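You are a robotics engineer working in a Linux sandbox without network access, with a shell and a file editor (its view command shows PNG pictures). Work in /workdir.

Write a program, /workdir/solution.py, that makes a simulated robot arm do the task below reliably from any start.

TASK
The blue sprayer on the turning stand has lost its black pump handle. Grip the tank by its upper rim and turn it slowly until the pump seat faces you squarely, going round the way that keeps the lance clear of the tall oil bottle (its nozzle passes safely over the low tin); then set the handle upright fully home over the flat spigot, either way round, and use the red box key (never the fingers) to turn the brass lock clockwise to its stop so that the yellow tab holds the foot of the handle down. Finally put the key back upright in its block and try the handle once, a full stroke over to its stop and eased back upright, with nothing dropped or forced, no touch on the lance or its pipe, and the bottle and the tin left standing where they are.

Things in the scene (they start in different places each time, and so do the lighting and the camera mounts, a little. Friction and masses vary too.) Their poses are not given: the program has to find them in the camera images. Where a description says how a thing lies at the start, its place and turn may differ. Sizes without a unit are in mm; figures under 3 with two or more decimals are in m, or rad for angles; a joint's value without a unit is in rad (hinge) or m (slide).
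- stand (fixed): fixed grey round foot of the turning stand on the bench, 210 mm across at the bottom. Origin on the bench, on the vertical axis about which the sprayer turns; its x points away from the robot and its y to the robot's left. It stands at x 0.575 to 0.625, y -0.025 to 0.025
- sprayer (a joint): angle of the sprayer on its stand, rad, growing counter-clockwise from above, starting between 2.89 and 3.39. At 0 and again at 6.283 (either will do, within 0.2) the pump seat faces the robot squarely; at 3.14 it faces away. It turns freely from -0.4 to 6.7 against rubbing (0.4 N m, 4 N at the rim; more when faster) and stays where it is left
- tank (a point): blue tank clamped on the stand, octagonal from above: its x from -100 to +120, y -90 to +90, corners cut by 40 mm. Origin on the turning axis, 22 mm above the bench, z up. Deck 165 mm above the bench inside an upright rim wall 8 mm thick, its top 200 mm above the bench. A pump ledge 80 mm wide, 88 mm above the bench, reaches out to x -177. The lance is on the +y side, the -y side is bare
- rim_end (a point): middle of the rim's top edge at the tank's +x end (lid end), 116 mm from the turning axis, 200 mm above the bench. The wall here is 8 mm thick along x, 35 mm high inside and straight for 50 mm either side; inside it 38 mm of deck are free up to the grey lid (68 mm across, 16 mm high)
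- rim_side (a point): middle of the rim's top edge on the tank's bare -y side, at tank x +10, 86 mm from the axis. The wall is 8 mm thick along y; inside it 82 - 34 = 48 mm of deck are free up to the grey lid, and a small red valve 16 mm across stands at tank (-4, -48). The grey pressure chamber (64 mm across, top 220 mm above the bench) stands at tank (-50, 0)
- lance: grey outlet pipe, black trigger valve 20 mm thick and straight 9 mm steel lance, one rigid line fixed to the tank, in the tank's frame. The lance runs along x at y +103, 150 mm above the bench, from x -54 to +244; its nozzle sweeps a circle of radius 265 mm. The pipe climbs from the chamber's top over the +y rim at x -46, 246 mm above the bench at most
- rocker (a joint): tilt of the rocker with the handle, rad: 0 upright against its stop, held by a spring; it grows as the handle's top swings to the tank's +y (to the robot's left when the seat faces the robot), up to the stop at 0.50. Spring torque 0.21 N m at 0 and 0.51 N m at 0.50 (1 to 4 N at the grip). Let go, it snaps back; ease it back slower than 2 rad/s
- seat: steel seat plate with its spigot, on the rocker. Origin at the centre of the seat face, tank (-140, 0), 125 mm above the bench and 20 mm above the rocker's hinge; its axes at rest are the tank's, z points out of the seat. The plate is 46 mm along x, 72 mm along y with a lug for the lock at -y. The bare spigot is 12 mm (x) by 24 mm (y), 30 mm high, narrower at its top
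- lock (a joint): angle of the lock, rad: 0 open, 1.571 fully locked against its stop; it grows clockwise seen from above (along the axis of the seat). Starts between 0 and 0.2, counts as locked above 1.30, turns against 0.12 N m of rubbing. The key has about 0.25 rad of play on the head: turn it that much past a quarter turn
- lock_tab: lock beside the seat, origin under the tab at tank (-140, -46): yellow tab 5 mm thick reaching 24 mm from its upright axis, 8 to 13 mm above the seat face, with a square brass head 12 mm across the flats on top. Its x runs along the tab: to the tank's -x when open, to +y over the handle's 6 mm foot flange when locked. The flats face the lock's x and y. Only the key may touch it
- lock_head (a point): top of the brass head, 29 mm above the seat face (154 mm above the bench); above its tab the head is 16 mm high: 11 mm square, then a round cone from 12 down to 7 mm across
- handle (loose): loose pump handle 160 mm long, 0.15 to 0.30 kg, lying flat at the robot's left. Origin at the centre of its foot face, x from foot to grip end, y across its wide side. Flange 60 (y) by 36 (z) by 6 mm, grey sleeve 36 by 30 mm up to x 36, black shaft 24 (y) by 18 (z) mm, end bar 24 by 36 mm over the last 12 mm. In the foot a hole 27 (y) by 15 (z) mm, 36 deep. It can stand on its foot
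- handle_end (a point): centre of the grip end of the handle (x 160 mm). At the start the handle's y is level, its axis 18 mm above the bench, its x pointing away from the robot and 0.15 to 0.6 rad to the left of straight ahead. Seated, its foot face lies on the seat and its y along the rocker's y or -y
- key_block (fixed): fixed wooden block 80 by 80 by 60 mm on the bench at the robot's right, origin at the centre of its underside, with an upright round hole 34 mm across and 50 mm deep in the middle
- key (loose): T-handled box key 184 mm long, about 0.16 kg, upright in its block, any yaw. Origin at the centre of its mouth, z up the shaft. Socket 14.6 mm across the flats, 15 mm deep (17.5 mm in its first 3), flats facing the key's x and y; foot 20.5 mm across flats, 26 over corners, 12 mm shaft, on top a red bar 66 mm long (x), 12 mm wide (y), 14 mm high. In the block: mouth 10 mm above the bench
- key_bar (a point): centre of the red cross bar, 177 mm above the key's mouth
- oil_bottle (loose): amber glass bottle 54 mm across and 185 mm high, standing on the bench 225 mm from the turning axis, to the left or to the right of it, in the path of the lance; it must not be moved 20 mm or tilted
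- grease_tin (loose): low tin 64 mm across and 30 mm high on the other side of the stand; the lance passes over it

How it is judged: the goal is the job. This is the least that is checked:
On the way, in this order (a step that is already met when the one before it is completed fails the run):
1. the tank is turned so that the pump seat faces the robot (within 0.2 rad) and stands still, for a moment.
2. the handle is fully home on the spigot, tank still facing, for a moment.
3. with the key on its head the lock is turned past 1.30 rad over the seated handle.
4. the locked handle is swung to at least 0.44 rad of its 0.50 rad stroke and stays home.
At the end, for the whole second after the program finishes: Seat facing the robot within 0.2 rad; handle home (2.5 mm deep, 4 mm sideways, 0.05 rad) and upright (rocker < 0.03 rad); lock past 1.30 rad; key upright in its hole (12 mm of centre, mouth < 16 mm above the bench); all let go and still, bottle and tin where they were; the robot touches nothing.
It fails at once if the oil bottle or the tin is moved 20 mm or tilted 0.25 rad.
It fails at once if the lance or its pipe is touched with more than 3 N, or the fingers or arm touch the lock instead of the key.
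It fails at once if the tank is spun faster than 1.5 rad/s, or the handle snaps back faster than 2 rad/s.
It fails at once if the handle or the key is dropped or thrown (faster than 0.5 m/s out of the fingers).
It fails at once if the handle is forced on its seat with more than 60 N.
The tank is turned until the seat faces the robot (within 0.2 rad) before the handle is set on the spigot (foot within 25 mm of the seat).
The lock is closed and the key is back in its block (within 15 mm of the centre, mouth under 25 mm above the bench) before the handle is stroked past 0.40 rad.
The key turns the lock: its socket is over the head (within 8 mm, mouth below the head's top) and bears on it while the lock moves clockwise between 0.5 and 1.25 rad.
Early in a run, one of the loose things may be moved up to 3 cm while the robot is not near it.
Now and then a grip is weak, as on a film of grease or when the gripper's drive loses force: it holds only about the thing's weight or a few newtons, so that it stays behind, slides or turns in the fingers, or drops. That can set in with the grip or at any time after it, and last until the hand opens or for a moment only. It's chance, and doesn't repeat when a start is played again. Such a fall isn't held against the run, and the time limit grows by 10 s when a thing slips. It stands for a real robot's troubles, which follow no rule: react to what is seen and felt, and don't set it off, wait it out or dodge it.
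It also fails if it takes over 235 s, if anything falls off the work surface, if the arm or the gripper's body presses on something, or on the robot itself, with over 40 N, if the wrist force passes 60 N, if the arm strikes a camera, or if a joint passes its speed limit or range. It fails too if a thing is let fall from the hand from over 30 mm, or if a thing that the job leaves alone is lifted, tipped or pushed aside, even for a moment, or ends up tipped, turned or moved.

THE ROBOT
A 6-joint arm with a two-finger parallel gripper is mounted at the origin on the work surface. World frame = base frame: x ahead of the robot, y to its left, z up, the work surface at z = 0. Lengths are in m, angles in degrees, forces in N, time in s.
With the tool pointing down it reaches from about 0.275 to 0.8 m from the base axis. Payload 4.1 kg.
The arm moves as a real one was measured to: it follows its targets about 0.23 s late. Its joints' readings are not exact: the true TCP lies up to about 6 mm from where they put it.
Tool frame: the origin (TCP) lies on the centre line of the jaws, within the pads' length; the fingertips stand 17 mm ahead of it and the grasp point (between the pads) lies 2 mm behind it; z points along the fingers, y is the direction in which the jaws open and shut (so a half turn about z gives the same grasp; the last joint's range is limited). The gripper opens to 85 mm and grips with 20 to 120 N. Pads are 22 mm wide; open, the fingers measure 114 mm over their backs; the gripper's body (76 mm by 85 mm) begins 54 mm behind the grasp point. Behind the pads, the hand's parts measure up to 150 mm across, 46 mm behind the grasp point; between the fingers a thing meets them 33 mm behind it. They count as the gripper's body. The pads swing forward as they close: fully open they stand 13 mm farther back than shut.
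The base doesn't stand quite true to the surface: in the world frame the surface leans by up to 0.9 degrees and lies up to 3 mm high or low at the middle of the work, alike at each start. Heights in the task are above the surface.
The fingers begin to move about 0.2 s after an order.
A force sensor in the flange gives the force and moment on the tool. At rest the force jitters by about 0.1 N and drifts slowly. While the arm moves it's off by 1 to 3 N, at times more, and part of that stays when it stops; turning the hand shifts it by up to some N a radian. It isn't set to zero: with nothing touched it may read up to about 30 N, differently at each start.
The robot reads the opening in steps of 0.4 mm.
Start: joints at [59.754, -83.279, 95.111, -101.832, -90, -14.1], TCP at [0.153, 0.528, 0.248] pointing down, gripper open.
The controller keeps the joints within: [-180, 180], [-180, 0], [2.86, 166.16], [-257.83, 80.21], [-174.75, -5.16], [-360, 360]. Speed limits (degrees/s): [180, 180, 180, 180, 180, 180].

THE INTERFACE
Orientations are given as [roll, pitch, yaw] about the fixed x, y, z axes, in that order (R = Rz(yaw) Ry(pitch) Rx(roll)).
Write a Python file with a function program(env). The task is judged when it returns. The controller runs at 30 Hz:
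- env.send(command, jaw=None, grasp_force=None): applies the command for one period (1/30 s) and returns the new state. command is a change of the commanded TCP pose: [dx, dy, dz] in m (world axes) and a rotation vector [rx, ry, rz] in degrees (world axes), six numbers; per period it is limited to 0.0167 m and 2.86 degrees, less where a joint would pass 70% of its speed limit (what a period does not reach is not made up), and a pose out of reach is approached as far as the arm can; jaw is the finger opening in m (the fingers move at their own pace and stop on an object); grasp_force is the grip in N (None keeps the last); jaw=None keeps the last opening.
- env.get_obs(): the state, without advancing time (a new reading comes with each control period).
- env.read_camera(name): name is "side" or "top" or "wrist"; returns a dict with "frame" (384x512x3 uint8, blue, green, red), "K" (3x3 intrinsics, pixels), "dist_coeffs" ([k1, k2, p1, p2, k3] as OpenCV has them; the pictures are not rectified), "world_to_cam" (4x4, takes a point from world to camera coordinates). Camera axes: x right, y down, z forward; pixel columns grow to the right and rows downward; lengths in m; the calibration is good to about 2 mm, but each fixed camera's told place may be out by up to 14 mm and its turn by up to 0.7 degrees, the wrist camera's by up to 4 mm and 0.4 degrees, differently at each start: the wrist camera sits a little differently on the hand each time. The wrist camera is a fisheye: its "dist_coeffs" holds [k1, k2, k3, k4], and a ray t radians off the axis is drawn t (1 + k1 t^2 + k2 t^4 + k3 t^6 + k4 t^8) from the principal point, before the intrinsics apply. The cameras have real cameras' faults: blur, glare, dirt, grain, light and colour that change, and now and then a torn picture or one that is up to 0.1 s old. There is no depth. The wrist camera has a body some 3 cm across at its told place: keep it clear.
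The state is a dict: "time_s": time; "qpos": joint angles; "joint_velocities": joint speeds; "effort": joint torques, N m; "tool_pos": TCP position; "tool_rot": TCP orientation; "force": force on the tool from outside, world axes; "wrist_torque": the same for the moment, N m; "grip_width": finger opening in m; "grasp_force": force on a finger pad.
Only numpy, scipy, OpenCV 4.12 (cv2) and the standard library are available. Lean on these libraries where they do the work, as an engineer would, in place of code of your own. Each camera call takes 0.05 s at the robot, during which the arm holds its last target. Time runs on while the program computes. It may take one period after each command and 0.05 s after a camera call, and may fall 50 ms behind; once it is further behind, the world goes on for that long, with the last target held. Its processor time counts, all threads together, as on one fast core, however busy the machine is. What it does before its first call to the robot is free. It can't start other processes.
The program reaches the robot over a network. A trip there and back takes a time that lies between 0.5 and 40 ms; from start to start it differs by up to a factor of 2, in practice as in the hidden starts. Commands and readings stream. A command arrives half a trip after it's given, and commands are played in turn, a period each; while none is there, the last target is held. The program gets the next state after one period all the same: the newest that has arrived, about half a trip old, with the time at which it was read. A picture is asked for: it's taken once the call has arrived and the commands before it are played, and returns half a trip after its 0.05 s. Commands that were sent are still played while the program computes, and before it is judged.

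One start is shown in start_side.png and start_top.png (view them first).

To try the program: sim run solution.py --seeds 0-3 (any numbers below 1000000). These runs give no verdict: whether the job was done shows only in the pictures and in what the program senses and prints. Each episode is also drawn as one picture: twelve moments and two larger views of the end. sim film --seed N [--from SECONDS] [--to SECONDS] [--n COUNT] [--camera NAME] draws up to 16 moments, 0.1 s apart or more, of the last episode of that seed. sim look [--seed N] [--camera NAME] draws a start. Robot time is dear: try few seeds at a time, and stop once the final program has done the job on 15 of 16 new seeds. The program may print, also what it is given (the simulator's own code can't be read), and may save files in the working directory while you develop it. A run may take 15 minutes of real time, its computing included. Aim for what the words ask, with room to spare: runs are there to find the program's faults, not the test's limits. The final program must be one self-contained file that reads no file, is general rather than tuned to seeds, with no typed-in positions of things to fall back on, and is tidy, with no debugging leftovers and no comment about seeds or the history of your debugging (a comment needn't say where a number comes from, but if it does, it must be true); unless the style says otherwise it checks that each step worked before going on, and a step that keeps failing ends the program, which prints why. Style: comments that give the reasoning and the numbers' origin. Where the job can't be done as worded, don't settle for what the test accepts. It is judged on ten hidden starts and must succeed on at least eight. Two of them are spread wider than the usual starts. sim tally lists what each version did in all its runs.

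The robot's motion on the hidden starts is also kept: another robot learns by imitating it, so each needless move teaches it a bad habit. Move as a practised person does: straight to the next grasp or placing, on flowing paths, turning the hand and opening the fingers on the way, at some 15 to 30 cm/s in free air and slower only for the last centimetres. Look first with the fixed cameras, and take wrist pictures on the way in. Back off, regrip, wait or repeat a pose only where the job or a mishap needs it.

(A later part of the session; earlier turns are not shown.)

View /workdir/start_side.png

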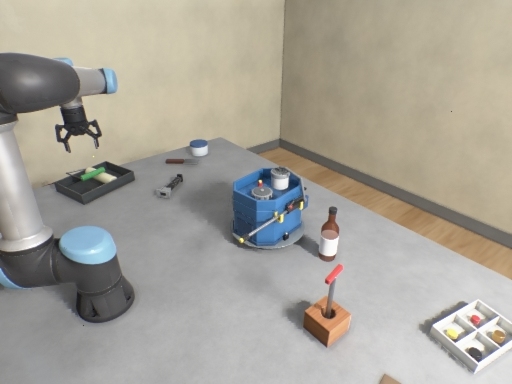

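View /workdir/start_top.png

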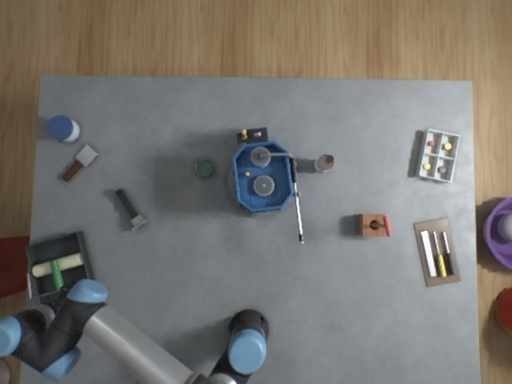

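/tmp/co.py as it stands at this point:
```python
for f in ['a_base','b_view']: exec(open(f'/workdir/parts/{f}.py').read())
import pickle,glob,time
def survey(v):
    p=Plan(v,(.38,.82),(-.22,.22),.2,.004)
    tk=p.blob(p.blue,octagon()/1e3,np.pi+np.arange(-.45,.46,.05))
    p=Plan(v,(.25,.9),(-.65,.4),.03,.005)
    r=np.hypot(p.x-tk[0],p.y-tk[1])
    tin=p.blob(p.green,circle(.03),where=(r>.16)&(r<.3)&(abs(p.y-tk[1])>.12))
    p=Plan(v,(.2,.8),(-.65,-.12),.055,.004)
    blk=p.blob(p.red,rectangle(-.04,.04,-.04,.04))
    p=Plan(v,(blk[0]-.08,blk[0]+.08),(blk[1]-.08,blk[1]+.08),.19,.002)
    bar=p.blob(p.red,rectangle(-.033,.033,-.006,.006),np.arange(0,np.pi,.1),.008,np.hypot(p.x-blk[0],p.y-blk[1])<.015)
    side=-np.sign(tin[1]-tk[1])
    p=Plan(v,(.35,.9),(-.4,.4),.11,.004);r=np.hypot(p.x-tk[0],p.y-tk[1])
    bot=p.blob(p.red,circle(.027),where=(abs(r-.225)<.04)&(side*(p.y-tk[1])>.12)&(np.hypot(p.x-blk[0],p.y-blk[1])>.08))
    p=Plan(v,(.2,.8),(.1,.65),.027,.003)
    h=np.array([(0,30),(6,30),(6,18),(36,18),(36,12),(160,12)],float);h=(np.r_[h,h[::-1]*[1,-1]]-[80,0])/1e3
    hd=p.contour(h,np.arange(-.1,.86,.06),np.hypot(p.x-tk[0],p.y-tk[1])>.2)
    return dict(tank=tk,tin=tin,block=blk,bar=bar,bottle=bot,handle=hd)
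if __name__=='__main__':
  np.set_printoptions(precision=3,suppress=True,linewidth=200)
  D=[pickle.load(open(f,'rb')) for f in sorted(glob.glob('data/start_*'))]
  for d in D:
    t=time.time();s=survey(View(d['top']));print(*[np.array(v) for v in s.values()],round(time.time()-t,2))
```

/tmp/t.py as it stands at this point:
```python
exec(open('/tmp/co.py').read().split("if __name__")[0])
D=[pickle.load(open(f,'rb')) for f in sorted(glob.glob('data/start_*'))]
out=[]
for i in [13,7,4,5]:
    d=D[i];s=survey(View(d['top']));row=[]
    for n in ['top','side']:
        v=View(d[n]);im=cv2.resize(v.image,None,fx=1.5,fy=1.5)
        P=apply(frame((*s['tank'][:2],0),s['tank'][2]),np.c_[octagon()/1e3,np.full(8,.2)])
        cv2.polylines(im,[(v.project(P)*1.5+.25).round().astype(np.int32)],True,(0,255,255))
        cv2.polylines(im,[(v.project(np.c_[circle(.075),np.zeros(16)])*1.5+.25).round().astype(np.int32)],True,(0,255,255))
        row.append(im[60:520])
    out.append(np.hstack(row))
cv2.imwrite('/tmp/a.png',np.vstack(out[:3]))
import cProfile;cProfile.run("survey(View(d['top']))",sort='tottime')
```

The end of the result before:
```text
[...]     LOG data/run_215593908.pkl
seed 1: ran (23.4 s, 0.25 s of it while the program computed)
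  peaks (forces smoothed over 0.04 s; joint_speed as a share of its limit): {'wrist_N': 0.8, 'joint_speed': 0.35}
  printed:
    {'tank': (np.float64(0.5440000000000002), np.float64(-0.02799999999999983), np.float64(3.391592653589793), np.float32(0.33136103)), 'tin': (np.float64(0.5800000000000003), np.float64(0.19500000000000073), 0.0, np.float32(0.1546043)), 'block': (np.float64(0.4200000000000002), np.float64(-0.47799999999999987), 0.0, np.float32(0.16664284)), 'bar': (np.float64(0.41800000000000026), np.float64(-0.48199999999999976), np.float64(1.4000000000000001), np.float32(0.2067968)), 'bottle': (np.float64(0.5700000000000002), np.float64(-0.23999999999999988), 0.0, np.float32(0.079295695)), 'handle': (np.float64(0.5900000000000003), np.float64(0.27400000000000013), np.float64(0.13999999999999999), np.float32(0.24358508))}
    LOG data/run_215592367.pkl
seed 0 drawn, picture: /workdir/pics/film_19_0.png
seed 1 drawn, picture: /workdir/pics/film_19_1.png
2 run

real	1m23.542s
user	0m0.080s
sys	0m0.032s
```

```bash
cd /workdir; cat > /tmp/sheet.py <<'E'
import pickle,sys,cv2,numpy as np
def sheet(ims,cols,path):
    ims=list(ims)
    while len(ims)%cols: ims.append(ims[0]*0)
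    cv2.imwrite(path,np.vstack([np.hstack(ims[i:i+cols]) for i in range(0,len(ims),cols)]))
if __name__=='__main__':
    ims=[]
    for f in sys.argv[1:]:
        L=pickle.load(open(f,'rb'))
        ims+=[c['frame'][40:300,100:400] for n,c,o in L['shots'] if n=='wrist'][1:]
    sheet([cv2.resize(i,None,fx=1.6,fy=1.6,interpolation=cv2.INTER_CUBIC) for i in ims],4,'/tmp/a.png')
E
python3 /tmp/sheet.py data/run_215593908.pkl data/run_215592367.pkl
python3 - <<'E'
import pickle,numpy as np
np.set_printoptions(precision=4,suppress=True,linewidth=200)
L=pickle.load(open('/workdir/data/run_215593908.pkl','rb'))
p=L['shots'][0][2]['tool_pos'].copy()
for i,(c,j,o) in enumerate(L['steps'][:135]):
    p+=c[:3]
    if i%3==0 or i>88:print(round(o['time_s'],3),p,(o['tool_pos']-p)*1e3,o['force'],o['wrist_torque'],round(o['grip_width'],4))
E
```

View /tmp/a.png

```text
0.417 [0.1531 0.5281 0.2484] [-0.1388  0.2248 -0.0787] [ 3.1013  5.9164 -9.9463] [ 0.1446 -0.1952 -0.0761] 0.0853
0.517 [0.1552 0.5247 0.2491] [-2.2062  3.4496 -0.8043] [  3.277    5.98   -10.1109] [ 0.1741 -0.183  -0.0587] 0.0853
0.617 [0.1597 0.5178 0.2507] [-5.923   9.1863 -2.1148] [  2.828    6.3634 -10.2714] [ 0.1933 -0.1728 -0.0622] 0.0853
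0.717 [0.1662 0.5077 0.253 ] [-10.1483  15.7218  -3.6624] [  2.2829   6.5134 -10.5463] [ 0.2154 -0.17   -0.0696] 0.0853
0.817 [0.1744 0.495  0.2559] [-14.2142  22.1561  -5.0709] [ 1.6703  6.6234 -9.6909] [ 0.2219 -0.1599 -0.0682] 0.0853
0.917 [0.184  0.48   0.2593] [-17.7836  27.9042  -6.3179] [  2.3578   6.2256 -11.1024] [ 0.2073 -0.1584 -0.0722] 0.0853
1.017 [0.1947 0.4634 0.263 ] [-20.7521  32.7869  -7.3321] [  3.0593   6.7249 -10.3461] [ 0.2094 -0.1477 -0.0686] 0.0853
1.117 [0.2063 0.4455 0.2671] [-23.0288  36.6805  -8.1192] [  1.5048   7.2381 -10.3103] [ 0.2017 -0.1507 -0.0768] 0.0853
1.217 [0.2183 0.4268 0.2713] [-24.6687  39.5336  -8.7064] [  3.0721   6.906  -10.9599] [ 0.1886 -0.1635 -0.0656] 0.0853
1.317 [0.2305 0.4078 0.2756] [-25.6629  41.3624  -9.0535] [  0.6245   6.7353 -10.852 ] [ 0.1944 -0.1417 -0.0615] 0.0853
1.417 [0.2427 0.389  0.2799] [-26.      42.1184  -9.203 ] [  1.0518   6.6156 -11.0867] [ 0.1843 -0.1366 -0.0734] 0.0853
1.517 [0.2544 0.3708 0.284 ] [-25.6952  41.8083  -9.135 ] [  1.7776   7.3776 -10.118 ] [ 0.176  -0.1313 -0.0672] 0.0853
1.617 [0.2654 0.3536 0.2879] [-24.7983  40.4522  -8.8417] [ 0.9971  7.0446 -9.3577] [ 0.1703 -0.1361 -0.0591] 0.0853
1.717 [0.2755 0.3381 0.2914] [-23.2563  38.0188  -8.3376] [  1.5787   7.6653 -10.3063] [ 0.1579 -0.1521 -0.0738] 0.0853
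1.817 [0.2842 0.3246 0.2945] [-21.0743  34.5435  -7.5574] [  0.6911   6.5958 -10.7102] [ 0.157  -0.1375 -0.0676] 0.0853
1.917 [0.2913 0.3136 0.297 ] [-18.2924  29.9709  -6.5974] [ 1.4919  6.2441 -9.6694] [ 0.1554 -0.1416 -0.059 ] 0.0853
2.017 [0.2964 0.3055 0.2988] [-14.8263  24.3263  -5.3498] [ 0.299   6.1645 -9.8404] [ 0.1433 -0.132  -0.0707] 0.0853
2.117 [0.2994 0.3009 0.2998] [-10.7113  17.6275  -3.8864] [-0.2884  5.9542 -9.4352] [ 0.1309 -0.1217 -0.0532] 0.0853
2.217 [0.3001 0.2998 0.3   ] [-6.1769 10.2879 -2.205 ] [-0.8139  5.6077 -9.9744] [ 0.1261 -0.1169 -0.0693] 0.0853
2.317 [0.3018 0.2968 0.2998] [-4.5777  7.9509 -0.8636] [-0.0422  6.7897 -9.3472] [ 0.1568 -0.1181 -0.0544] 0.0853
2.417 [0.3053 0.2905 0.2994] [-5.8891 10.5337  0.0821] [ -0.1542   6.6406 -10.3019] [ 0.1997 -0.0968 -0.06  ] 0.0822
2.517 [0.3104 0.2812 0.2988] [-8.5203 15.416   0.7526] [ -0.4663   6.4088 -10.1622] [ 0.2106 -0.0874 -0.0689] 0.0687
2.617 [0.317  0.2693 0.2979] [-11.5315  20.9941   1.2876] [ -0.1995   6.7757 -10.0826] [ 0.2376 -0.0769 -0.0551] 0.0541
2.717 [0.3249 0.2551 0.297 ] [-14.4341  26.4193   1.7286] [  0.0006   7.9787 -10.9194] [ 0.2393 -0.0729 -0.0621] 0.0387
2.817 [0.3338 0.2391 0.2959] [-17.0602  31.375    2.0803] [ 0.1489  6.9754 -9.8848] [ 0.2128 -0.0849 -0.0611] 0.0352
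2.917 [0.3435 0.2214 0.2947] [-19.2682  35.6972   2.4095] [  1.0101   6.9827 -10.1788] [ 0.2247 -0.089  -0.0661] 0.0352
3.017 [0.354  0.2026 0.2934] [-21.0576  39.2859   2.6677] [-0.3036  5.0138 -8.9519] [ 0.1947 -0.1025 -0.068 ] 0.0352
3.117 [0.3649 0.1828 0.2921] [-22.4638  42.1293   2.8615] [  0.8921   6.7475 -10.4404] [ 0.2056 -0.1008 -0.055 ] 0.0352
3.217 [0.3761 0.1626 0.2907] [-23.4498  44.1953   2.9829] [ 0.3037  5.6837 -9.1147] [ 0.1978 -0.1046 -0.063 ] 0.0352
3.317 [0.3875 0.1422 0.2893] [-24.0241  45.4904   3.064 ] [ 1.6278  5.0973 -9.8868] [ 0.187  -0.1134 -0.0589] 0.0352
3.383 [0.395  0.1286 0.2884] [-24.1779  45.9029   3.0677] [  0.9142   6.4518 -10.4807] [ 0.1845 -0.1297 -0.0705] 0.0352
3.417 [0.3987 0.1219 0.288 ] [-24.184   45.9913   3.0496] [-0.0694  6.1588 -9.3995] [ 0.1619 -0.1428 -0.0599] 0.0352
3.45 [0.4024 0.1152 0.2875] [-24.1735  45.9908   3.0501] [ 0.6658  6.5747 -8.7751] [ 0.1755 -0.1368 -0.0678] 0.0352
3.483 [0.406  0.1087 0.2871] [-24.0943  45.8846   3.0668] [  1.2229   7.515  -10.3027] [ 0.1626 -0.124  -0.0777] 0.0352
3.517 [0.4096 0.1022 0.2866] [-23.9716  45.6939   3.0555] [  1.779    7.0075 -10.7641] [ 0.1645 -0.1361 -0.0655] 0.0352
3.55 [0.4132 0.0958 0.2862] [-23.8111  45.4099   3.0422] [  1.6937   5.6444 -10.919 ] [ 0.1588 -0.1261 -0.0667] 0.0352
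3.583 [0.4166 0.0895 0.2858] [-23.6089  45.039    3.0164] [ 1.5047  6.2868 -9.98  ] [ 0.1609 -0.1652 -0.0676] 0.0352
3.617 [0.4201 0.0833 0.2854] [-23.344   44.565    2.9948] [  1.0313   5.9703 -11.0845] [ 0.1342 -0.1526 -0.0579] 0.0352
3.65 [0.4234 0.0773 0.2849] [-23.051   44.023    2.9954] [  0.8062   6.5468 -10.4983] [ 0.1654 -0.1447 -0.0516] 0.0352
3.683 [0.4267 0.0714 0.2845] [-22.715   43.3844   2.9435] [ 1.7677  6.2227 -9.7161] [ 0.163  -0.1543 -0.0776] 0.0352
3.717 [0.4298 0.0657 0.2842] [-22.3267  42.6468   2.8901] [  1.2784   5.9523 -10.2334] [ 0.1424 -0.1593 -0.0639] 0.0352
3.75 [0.4329 0.0601 0.2838] [-21.8996  41.8187   2.831 ] [  1.7377   6.4165 -10.4718] [ 0.1523 -0.1648 -0.068 ] 0.0352
3.783 [0.4359 0.0547 0.2834] [-21.4142  40.9047   2.8054] [ 1.9667  5.9289 -9.0865] [ 0.1386 -0.1711 -0.0659] 0.0352
3.817 [0.4387 0.0496 0.2831] [-20.9009  39.904    2.7277] [ 3.3184  6.2478 -9.9581] [ 0.1297 -0.179  -0.064 ] 0.0352
3.85 [0.4415 0.0446 0.2827] [-20.3212  38.8119   2.6484] [ 2.6448  5.977  -9.5297] [ 0.1267 -0.1551 -0.0449] 0.0352
3.883 [0.4441 0.0399 0.2824] [-19.7098  37.6176   2.5679] [  2.9604   6.059  -10.1106] [ 0.125  -0.1771 -0.0695] 0.0352
3.917 [0.4466 0.0354 0.2821] [-19.0504  36.3335   2.4908] [  2.3408   6.5871 -10.8842] [ 0.145  -0.1618 -0.0706] 0.0352
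3.95 [0.4489 0.0312 0.2818] [-18.346   34.9537   2.3995] [  2.1288   6.6563 -10.3441] [ 0.1206 -0.1713 -0.062 ] 0.0352
3.983 [0.4511 0.0272 0.2816] [-17.5776  33.5032   2.3082] [ 1.4506  6.527  -9.1091] [ 0.1276 -0.1637 -0.0715] 0.0352
4.017 [0.4532 0.0235 0.2813] [-16.7747  31.9509   2.2013] [ 1.8166  7.3799 -9.4633] [ 0.1446 -0.1865 -0.0667] 0.0352
4.05 [0.4551 0.0201 0.2811] [-15.9345  30.3093   2.078 ] [ 2.4939  6.2171 -9.8805] [ 0.1325 -0.1807 -0.0745] 0.0352
4.083 [0.4568 0.017  0.2809] [-15.0463  28.605    1.9557] [ 2.7882  5.1932 -9.8166] [ 0.1184 -0.1882 -0.0647] 0.0352
4.117 [0.4583 0.0143 0.2807] [-14.1012  26.7612   1.8301] [ 3.0606  5.1918 -9.8182] [ 0.0959 -0.1989 -0.069 ] 0.0352
4.15 [0.4597 0.0118 0.2805] [-13.1042  24.8638   1.6982] [  2.6024   5.8137 -10.1664] [ 0.1248 -0.1876 -0.0662] 0.0352
4.183 [0.4608 0.0097 0.2804] [-12.065   22.88     1.5607] [  2.7092   5.0389 -10.0487] [ 0.1175 -0.1877 -0.0686] 0.0352
4.217 [0.4618 0.0079 0.2802] [-10.9699  20.795    1.4212] [ 3.1305  5.3935 -9.2785] [ 0.1089 -0.2024 -0.0749] 0.0352
4.25 [0.4626 0.0065 0.2802] [-9.8338 18.6497  1.2494] [ 2.9815  5.4141 -9.3608] [ 0.1047 -0.2089 -0.0727] 0.0352
4.283 [0.4631 0.0055 0.2801] [-8.6444 16.3749  1.1086] [  2.5973   6.0868 -10.0992] [ 0.1006 -0.1875 -0.0651] 0.0352
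4.317 [0.4635 0.0049 0.28  ] [-7.401  14.0501  0.954 ] [  2.5497   6.2707 -10.1156] [ 0.105  -0.1925 -0.0733] 0.0352
4.35 [0.4636 0.0047 0.28  ] [-6.1195 11.6191  0.7686] [  2.6571   5.2815 -10.8009] [ 0.0876 -0.2007 -0.0613] 0.0352
4.383 [0.4636 0.0047 0.28  ] [-4.8957  9.3231  0.609 ] [  1.772    6.3279 -10.1884] [ 0.0902 -0.1954 -0.0586] 0.0352
4.417 [0.4636 0.0047 0.28  ] [-3.8613  7.3623  0.4555] [  2.2171   6.4606 -10.0016] [ 0.1112 -0.2018 -0.0648] 0.0352
4.45 [0.4636 0.0047 0.28  ] [-2.9937  5.7511  0.3411] [  3.1569   6.2413 -10.3854] [ 0.0897 -0.2187 -0.0665] 0.0352
4.483 [0.4636 0.0047 0.28  ] [-2.3285  4.4593  0.3046] [ 2.6428  6.4622 -9.8807] [ 0.1166 -0.2106 -0.0707] 0.0352
4.517 [0.4636 0.0047 0.28  ] [-1.798   3.4443  0.2217] [  2.678    6.     -10.0177] [ 0.1006 -0.1931 -0.0636] 0.0352
4.55 [0.4636 0.0047 0.28  ] [-1.3884  2.6182  0.1418] [ 3.0099  6.5625 -9.9802] [ 0.1246 -0.188  -0.0679] 0.0352
4.583 [0.4636 0.0047 0.28  ] [-1.0438  2.0067  0.0998] [ 2.8351  6.1842 -9.984 ] [ 0.1164 -0.1876 -0.0482] 0.0352
4.617 [0.4636 0.0047 0.28  ] [-0.7949  1.5323  0.0601] [ 2.2816  6.0539 -9.9741] [ 0.1253 -0.1734 -0.0749] 0.0352
4.65 [0.4636 0.0047 0.28  ] [-0.5956  1.1397  0.0425] [  2.5884   6.3059 -10.0534] [ 0.1224 -0.1665 -0.0582] 0.0352
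4.683 [0.4636 0.0047 0.28  ] [-0.4489  0.8639  0.0246] [ 2.1325  5.9657 -9.682 ] [ 0.1348 -0.1742 -0.0718] 0.0352
4.717 [0.4636 0.0047 0.28  ] [-0.3618  0.6503 -0.0079] [ 2.4476  6.3677 -9.7665] [ 0.1338 -0.1746 -0.0745] 0.0352
4.75 [0.4636 0.0047 0.28  ] [-0.2661  0.4928  0.0115] [ 2.4448  6.0661 -9.689 ] [ 0.1406 -0.1557 -0.0617] 0.0352
4.783 [0.4636 0.0047 0.28  ] [-0.2085  0.374  -0.0244] [  2.3609   6.2719 -10.1328] [ 0.1408 -0.1709 -0.0729] 0.0352
4.817 [0.4636 0.0047 0.28  ] [-0.1522  0.2864 -0.014 ] [  2.4844   6.3632 -10.0906] [ 0.1477 -0.1731 -0.0712] 0.0352
4.85 [0.4636 0.0047 0.28  ] [-0.1071  0.2171 -0.0126] [  2.514    6.1136 -10.0734] [ 0.1388 -0.1761 -0.0673] 0.0352
4.883 [0.4636 0.0047 0.28  ] [-0.0808  0.1604 -0.0292] [ 2.4193  6.3334 -9.9696] [ 0.1421 -0.1743 -0.0626] 0.0352
```

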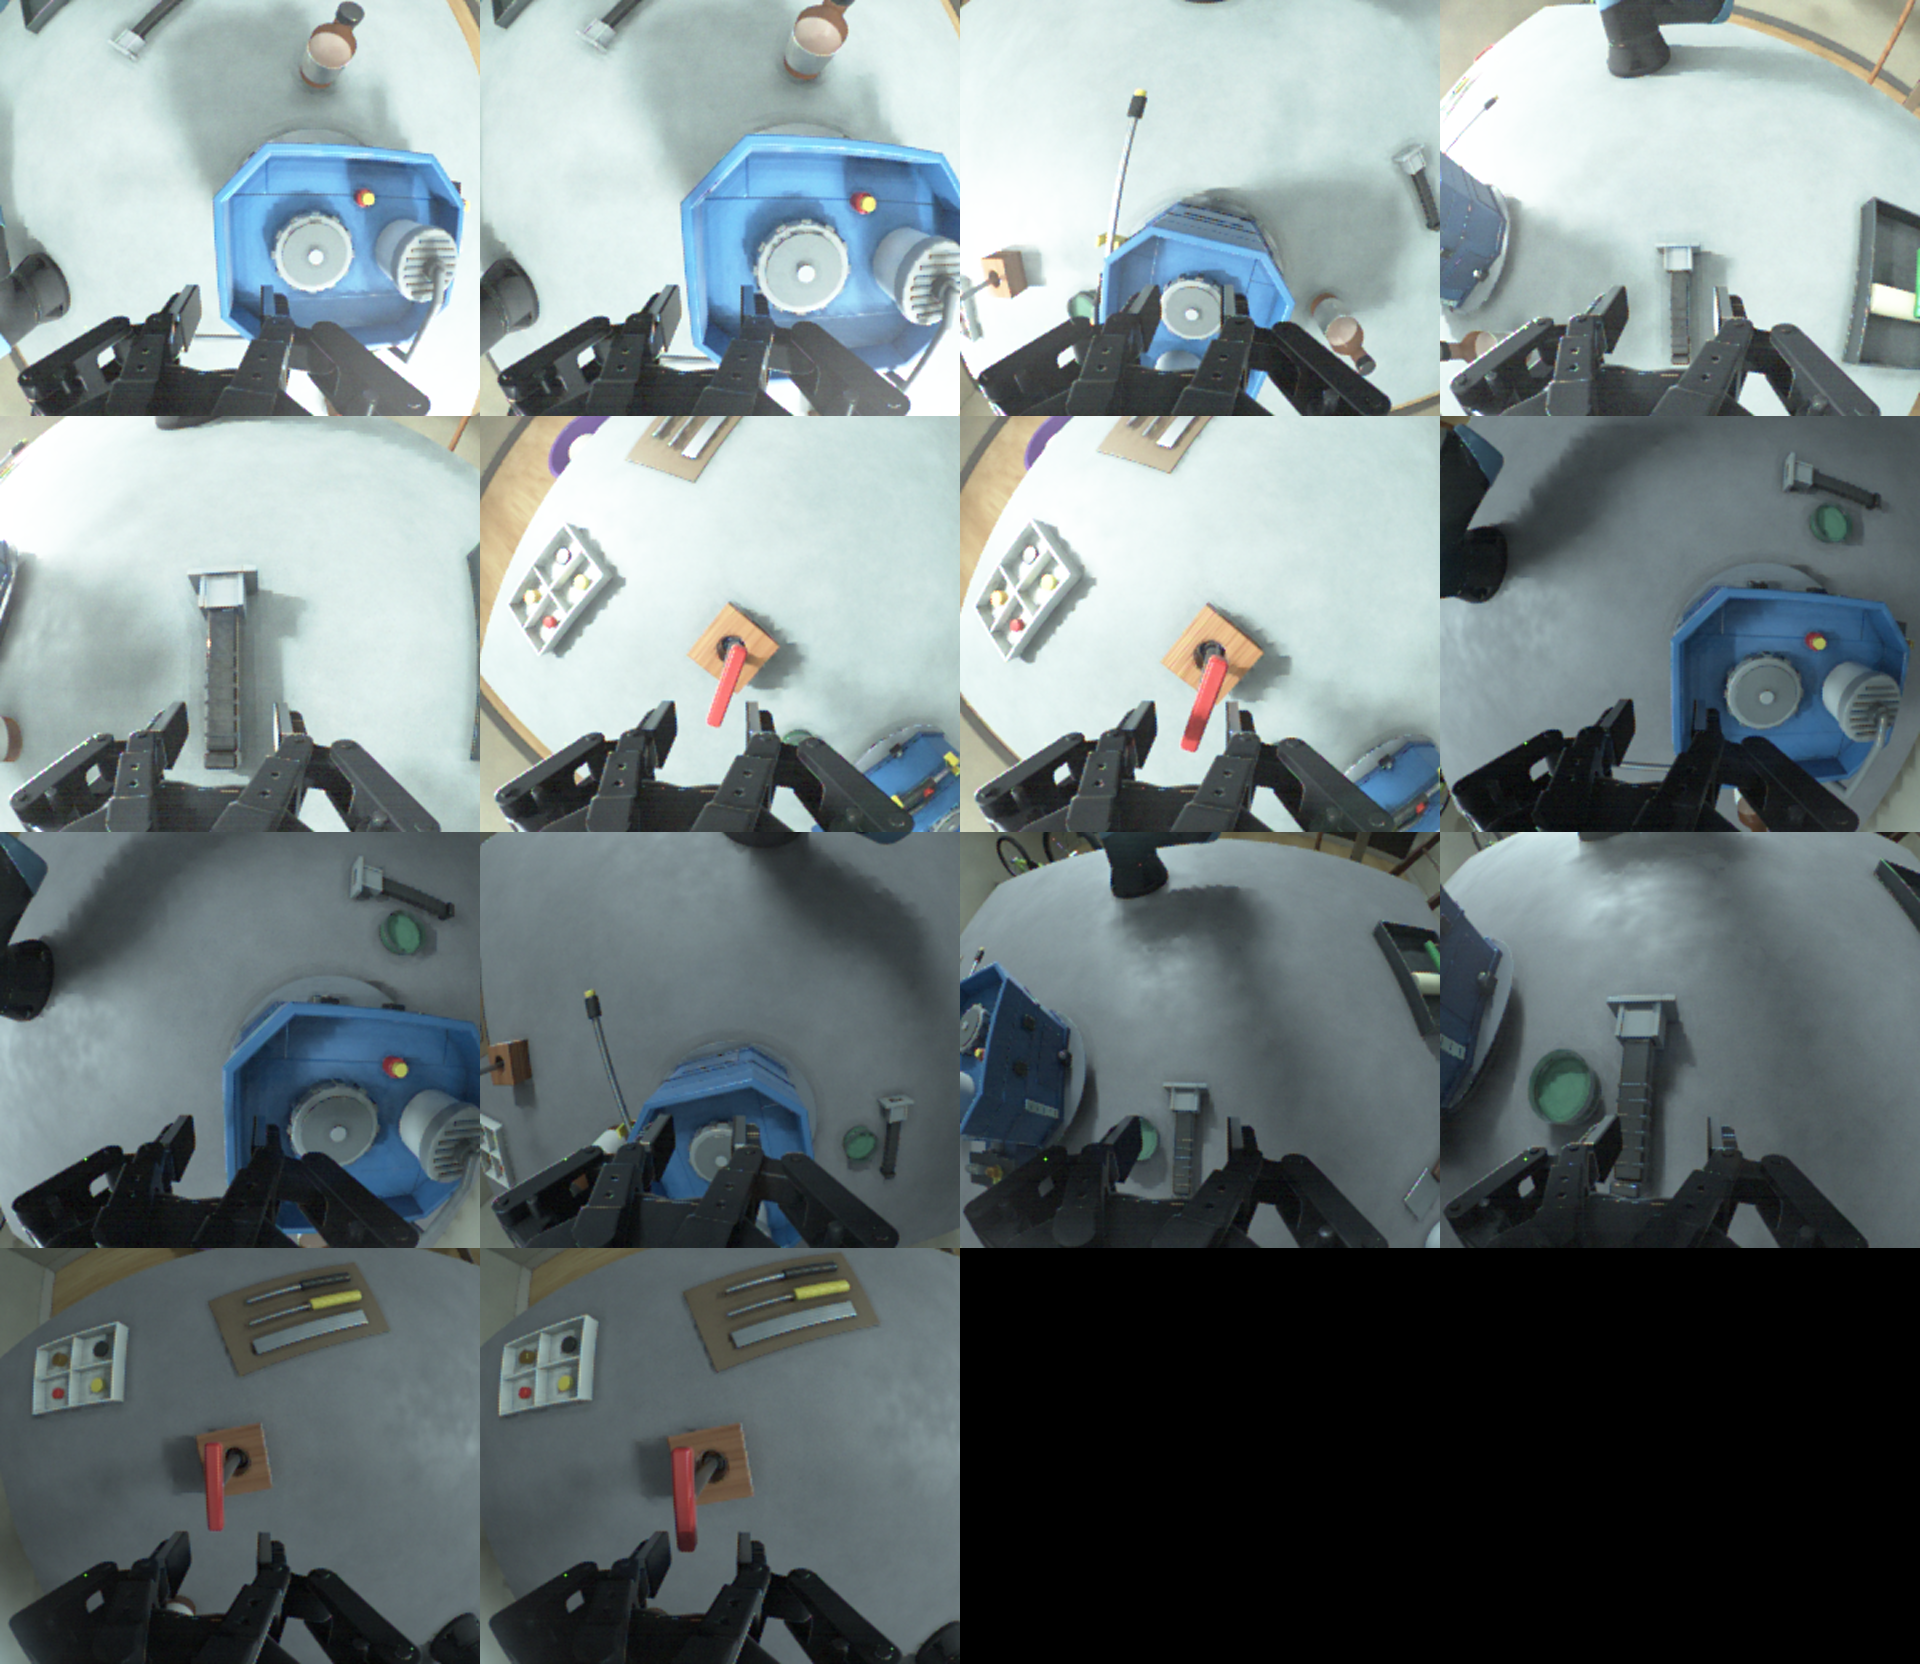

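```bash
cd /workdir; cat > parts/c_fit.py <<'E'


# ---------------------------------------------------------------- fitting shapes to pictures
class Solid:
    """Convex outline (mm, counter-clockwise) drawn out from lo to hi along one axis.

    edges says which of its edges are looked for in pictures: "l" those at lo, "h" those at hi,
    "s" the sides, "r" the sides of a round body (only where they are its silhouette).
    """

    def __init__(self, outline, lo, hi, edges="lhs", axis=2, pose=None):
        n = len(outline)
        low, high = (np.roll(np.c_[outline, np.full(n, z)], axis + 1, 1) / 1e3 for z in (lo, hi))
        up = np.roll([0.0, 0.0, 1.0], axis + 1)
        if pose is not None:
            low, high, up = apply(pose, low), apply(pose, high), pose[:3, :3] @ up
        out = np.cross(np.roll(low, -1, 0) - low, up)
        out /= norm(out, axis=1, keepdims=True)
        self.normals = np.vstack([out, up, -up])
        self.offsets = np.r_[np.sum(out * low, 1), up @ high[0], -up @ low[0]]
        self.edges = []  # start, end, the two faces' normals, silhouette only
        for i in range(n):
            j = (i + 1) % n
            if "l" in edges:
                self.edges.append((low[i], low[j], out[i], -up, False))
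            if "h" in edges:
                self.edges.append((high[i], high[j], out[i], up, False))
            if "s" in edges or "r" in edges:
                self.edges.append((low[i], high[i], out[i - 1], out[i], "r" in edges))

    def hides(self, eye, points):
        """Which points have this solid between them and the eye (clipping rays by its faces)."""
        start = self.normals @ eye - self.offsets + 1e-4
        rate = (points - eye) @ self.normals.T
        t = -start / np.where(np.abs(rate) < 1e-12, 1e-12, rate)
        enter = np.where(rate < 0, t, 0).max(1)
        leave = np.where(rate >= 0, t, 1).min(1)
        return enter < np.minimum(leave, 1)


def box(x0, x1, y0, y1, z0, z1, edges="lhs", pose=None):
    return Solid(rectangle(x0, x1, y0, y1), z0, z1, edges, pose=pose)


class Shape:
    """Solids fixed to one another, with sample points every `spacing` m along their edges."""

    def __init__(self, solids, spacing=0.003):
        self.solids = solids
        rows = []
        for a, b, n1, n2, rounded in itertools.chain(*(s.edges for s in solids)):
            length = norm(b - a)
            n = max(1, round(length / spacing))
            rows += [(*(a + (b - a) * (i + 0.5) / n), *((b - a) / length), *n1, *n2, rounded)
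                     for i in range(n)]
        rows = np.array(rows, float).reshape(-1, 13)
        self.points, self.tangents, self.n1, self.n2 = np.split(rows[:, :12], 4, 1)
        self.rounded = rows[:, 12] > 0

    def hides(self, pose, eye, points):
        back = inv(pose)
        eye, points = apply(back, eye), apply(back, points)
        return np.any([s.hides(eye, points) for s in self.solids], 0)

    def visible(self, pose, view, others):
        """Indices of the edge points in sight, and whether each lies on a silhouette."""
        sight = apply(inv(pose), view.eye) - self.points
        front1, front2 = np.sum(sight * self.n1, 1) > 0, np.sum(sight * self.n2, 1) > 0
        outline = front1 != front2
        index = np.flatnonzero(np.where(self.rounded, outline, front1 | front2))
        for shape, at in [(self, pose), *others]:
            index = index[~shape.hides(at, view.eye, apply(pose, self.points[index]))]
        return index, outline[index]


class Edges:
    """Edge strength across each visible edge point of a shape in one picture."""
    STEP = 0.5  # pixels between samples

    def __init__(self, view, shape, pose, others, reach):
        index, outline = shape.visible(pose, view, others)
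        points = shape.points[index]
        pixels = view.project(apply(pose, points))
        along = view.project(apply(pose, points + 1e-3 * shape.tangents[index])) - pixels
        keep = np.all((pixels > 4) & (pixels < np.array(view.image.shape[1::-1]) - 5), 1)
        keep &= norm(along, axis=1) > 0.1  # an edge seen end-on has no direction
        if keep.sum() < 8:
            raise Failure("the thing looked for is out of sight")
        points, self.pixels, along = points[keep], pixels[keep], along[keep]
        # Edges between two lit faces can vanish in flat light, so they count for less.
        self.weight = np.where(outline[keep], 1.0, 0.5)
        along /= norm(along, axis=1, keepdims=True)
        self.across = along[:, ::-1] * [1, -1]
        # Pixels each point moves across its edge per unit shift and turn of the shape.
        moves = [np.tile(e, (len(points), 1)) for e in np.eye(3)] + [np.cross(e, points) for e in np.eye(3)]
        moved = view.project(apply(pose, points + 1e-4 * np.array(moves))) - self.pixels
        self.jacobian = np.sum(moved * self.across, 2).T / 1e-4
        self.offsets = np.arange(-reach, reach + 0.01, self.STEP)
        line = self.pixels[:, None] + self.across[:, None] * np.r_[
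            -reach - self.STEP, self.offsets, reach + self.STEP][:, None]
        colour = sum(view.sample(line + s * along[:, None]) for s in (-1, 0, 1)) / 3
        # Relative to the brightness nearby, so that dim and bright scenes score alike.
        self.strength = norm(colour[:, 2:] - colour[:, :-2], axis=2) / (colour.mean((1, 2))[:, None] + 20)

    def support(self, changes):
        """Mean edge evidence for each of many small pose changes."""
        at = (self.jacobian @ changes.T - self.offsets[0]) / self.STEP
        evidence = np.sqrt(np.minimum(self.strength, 0.5)).astype(np.float32)
        rows = np.broadcast_to(np.arange(len(at), dtype=np.float32)[:, None], at.shape)
        found = cv2.remap(evidence, at.astype(np.float32), np.ascontiguousarray(rows), cv2.INTER_LINEAR)
        return self.weight @ found / self.weight.sum()

    def nearest(self, expected, spread):
        """Sub-pixel offset of the strong edge next to the expected offset, and its weight."""
        s = self.strength
        left, mid, right = s[:, :-2], s[:, 1:-1], s[:, 2:]
        near = np.exp(-0.5 * ((self.offsets[1:-1] - expected[:, None]) / spread) ** 2)
        merit = mid * near * ((mid >= left) & (mid > right))
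        at = np.arange(len(s)), merit.argmax(1)
        a, b, c = left[at], mid[at], right[at]
        offset = self.offsets[1:-1][at[1]] + self.STEP * np.clip(0.5 * (a - c) / (a - 2 * b + c - 1e-9), -1, 1)
        return offset, np.minimum(merit[at] / 0.15, 1) * near[at]


def fit(views, shape, pose, sigma, search=None, others=()):
    """Move a shape until its edges lie on those in the pictures.

    sigma: how well the pose is known already (shift and turn along the shape's own axes).
    search: half-widths of the ranges to scan first, so as not to lock on to a neighbouring edge.
    others: (shape, pose) pairs that may hide parts of it; the hand is added for wrist pictures.
    Returns the pose and the share of the edge points that found an edge.
    """
    def measure(at, reach):
        return [Edges(v, shape, at, [*others, *v.hand_shapes], reach) for v in views]

    if search is not None:
        gain = np.max([np.percentile(np.abs(e.jacobian), 80, axis=0) for e in measure(pose, 1)], 0)
        spans = np.asarray(search) * gain  # pixels
        pitch = 1.0
        while np.prod(2 * np.ceil(spans / pitch) + 1) > 6000:
            pitch *= 1.15
        grid = np.array(list(itertools.product(
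            *(np.linspace(-r, r, 2 * int(np.ceil(s / pitch)) + 1) for r, s in zip(search, spans)))))
        score = sum(e.support(grid) for e in measure(pose, int(norm(spans)) + 3))
        best = grid[np.argmax(score)]
    else:
        best = np.zeros(6)
    prior = np.diag(1 / np.square(sigma))
    for spreads in ((2.5, 2.0, 1.5), (1.5, 1.2, 1.0, 1.0)):
        edges, change = measure(pose @ twist(best), 5), np.zeros(6)
        for spread in spreads:
            A, b, found = prior.copy(), -prior @ best, []
            for e in edges:
                offset, weight = e.nearest(e.jacobian @ change, spread)
                found.append(np.average(weight > 0.2, weights=e.weight))
                weighted = e.jacobian.T * weight * e.weight  # an edge is good to about a pixel
                A, b = A + weighted @ e.jacobian, b + weighted @ offset
            change = np.linalg.solve(A, b)
        best = best + change
    return pose @ twist(best), float(np.mean(found))
E
cat > /tmp/dev.py <<'E'
import pickle,glob,time,sys
for f in ['a_base','b_view','c_fit']: exec(open(f'/workdir/parts/{f}.py').read())
sys.path.insert(0,'/tmp')
from sheet import sheet
np.set_printoptions(precision=2,suppress=True,linewidth=200)
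def handT(o): r=np.radians(o['tool_rot']);return frame(o['tool_pos'],r[2],r[1],r[0])
def draw(v,items,size=110,z=5,centre=None,gain=True):
    px=[v.project(apply(T,s.points[s.visible(T,v,[*[i for i in items if i[0] is not s],*v.hand_shapes])[0]])) for s,T in items]
    al=np.vstack(px);c=(al.min(0)+al.max(0))/2 if centre is None else centre
    w,h=(size,size) if np.isscalar(size) else size
    x0,y0=int(c[0]-w/2),int(c[1]-h/2)
    M=np.array([[z,0,-x0*z+(z-1)/2],[0,z,-y0*z+(z-1)/2]],float)
    im=cv2.warpAffine(v.image,M,(int(w*z),int(h*z)),flags=cv2.INTER_CUBIC)
    if gain: im=np.clip(im*(235/max(np.percentile(im,98),30)),0,255).astype(np.uint8)
    for p,col in zip(px,[(0,255,0),(255,0,255),(0,255,255),(0,0,255)]):
        for q in p: cv2.circle(im,tuple(np.round((M@[*q,1])*4).astype(int)),4,col,-1,cv2.LINE_AA,2)
    return im
E
cat > /tmp/t.py <<'E'
exec(open('/tmp/dev.py').read())
D=[pickle.load(open(f,'rb')) for f in sorted(glob.glob('data/start_*'))]
w=85.3/2
P=Shape([box(-11,11,w,w+7,-33.5,4),box(-11,11,-w-7,-w,-33.5,4)],.002)
ims=[]
for d in D:
    v=View(d['wrist'],True);v.hand_shapes=[];H=handT(d['obs'])
    T,q=fit([v],P,H,[.003]*3+[1e-5]*3,[.005,.005,.004,0,0,0]);print((inv(H)@T)[:3,3]*1e3,q)
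    ims.append(draw(v,[(P,T)],(190,70),5))
sheet(ims[:8],2,'/tmp/a.png')
E
python3 /tmp/t.py
```

View /tmp/a.png

```text
[-0.55  2.23 -2.54] 0.7303030303030303
[-0.28 -1.79 -1.1 ] 0.8242424242424242
[-1.21  1.28  0.06] 0.6393939393939394
[ 1.87  1.07 -2.86] 0.6878787878787879
[2.38 1.18 1.11] 0.8121212121212121
[4.55 1.95 0.64] 0.7848484848484848
[ 1.27 -0.25 -1.11] 0.6515151515151515
[ 1.38  2.1  -4.16] 0.8575757575757575
[ 0.61 -0.66 -0.87] 0.6424242424242425
[ 1.34  2.52 -1.47] 0.6151515151515151
[-0.73 -1.4   0.01] 0.803030303030303
[-1.32  1.93  0.98] 0.8212121212121212
[ 2.7   0.59 -3.4 ] 0.7151515151515152
[ 1.49  2.85 -2.29] 0.696969696969697
[-0.15  1.9  -1.36] 0.8212121212121212
[ 2.08 -2.72 -2.86] 0.7272727272727273
```

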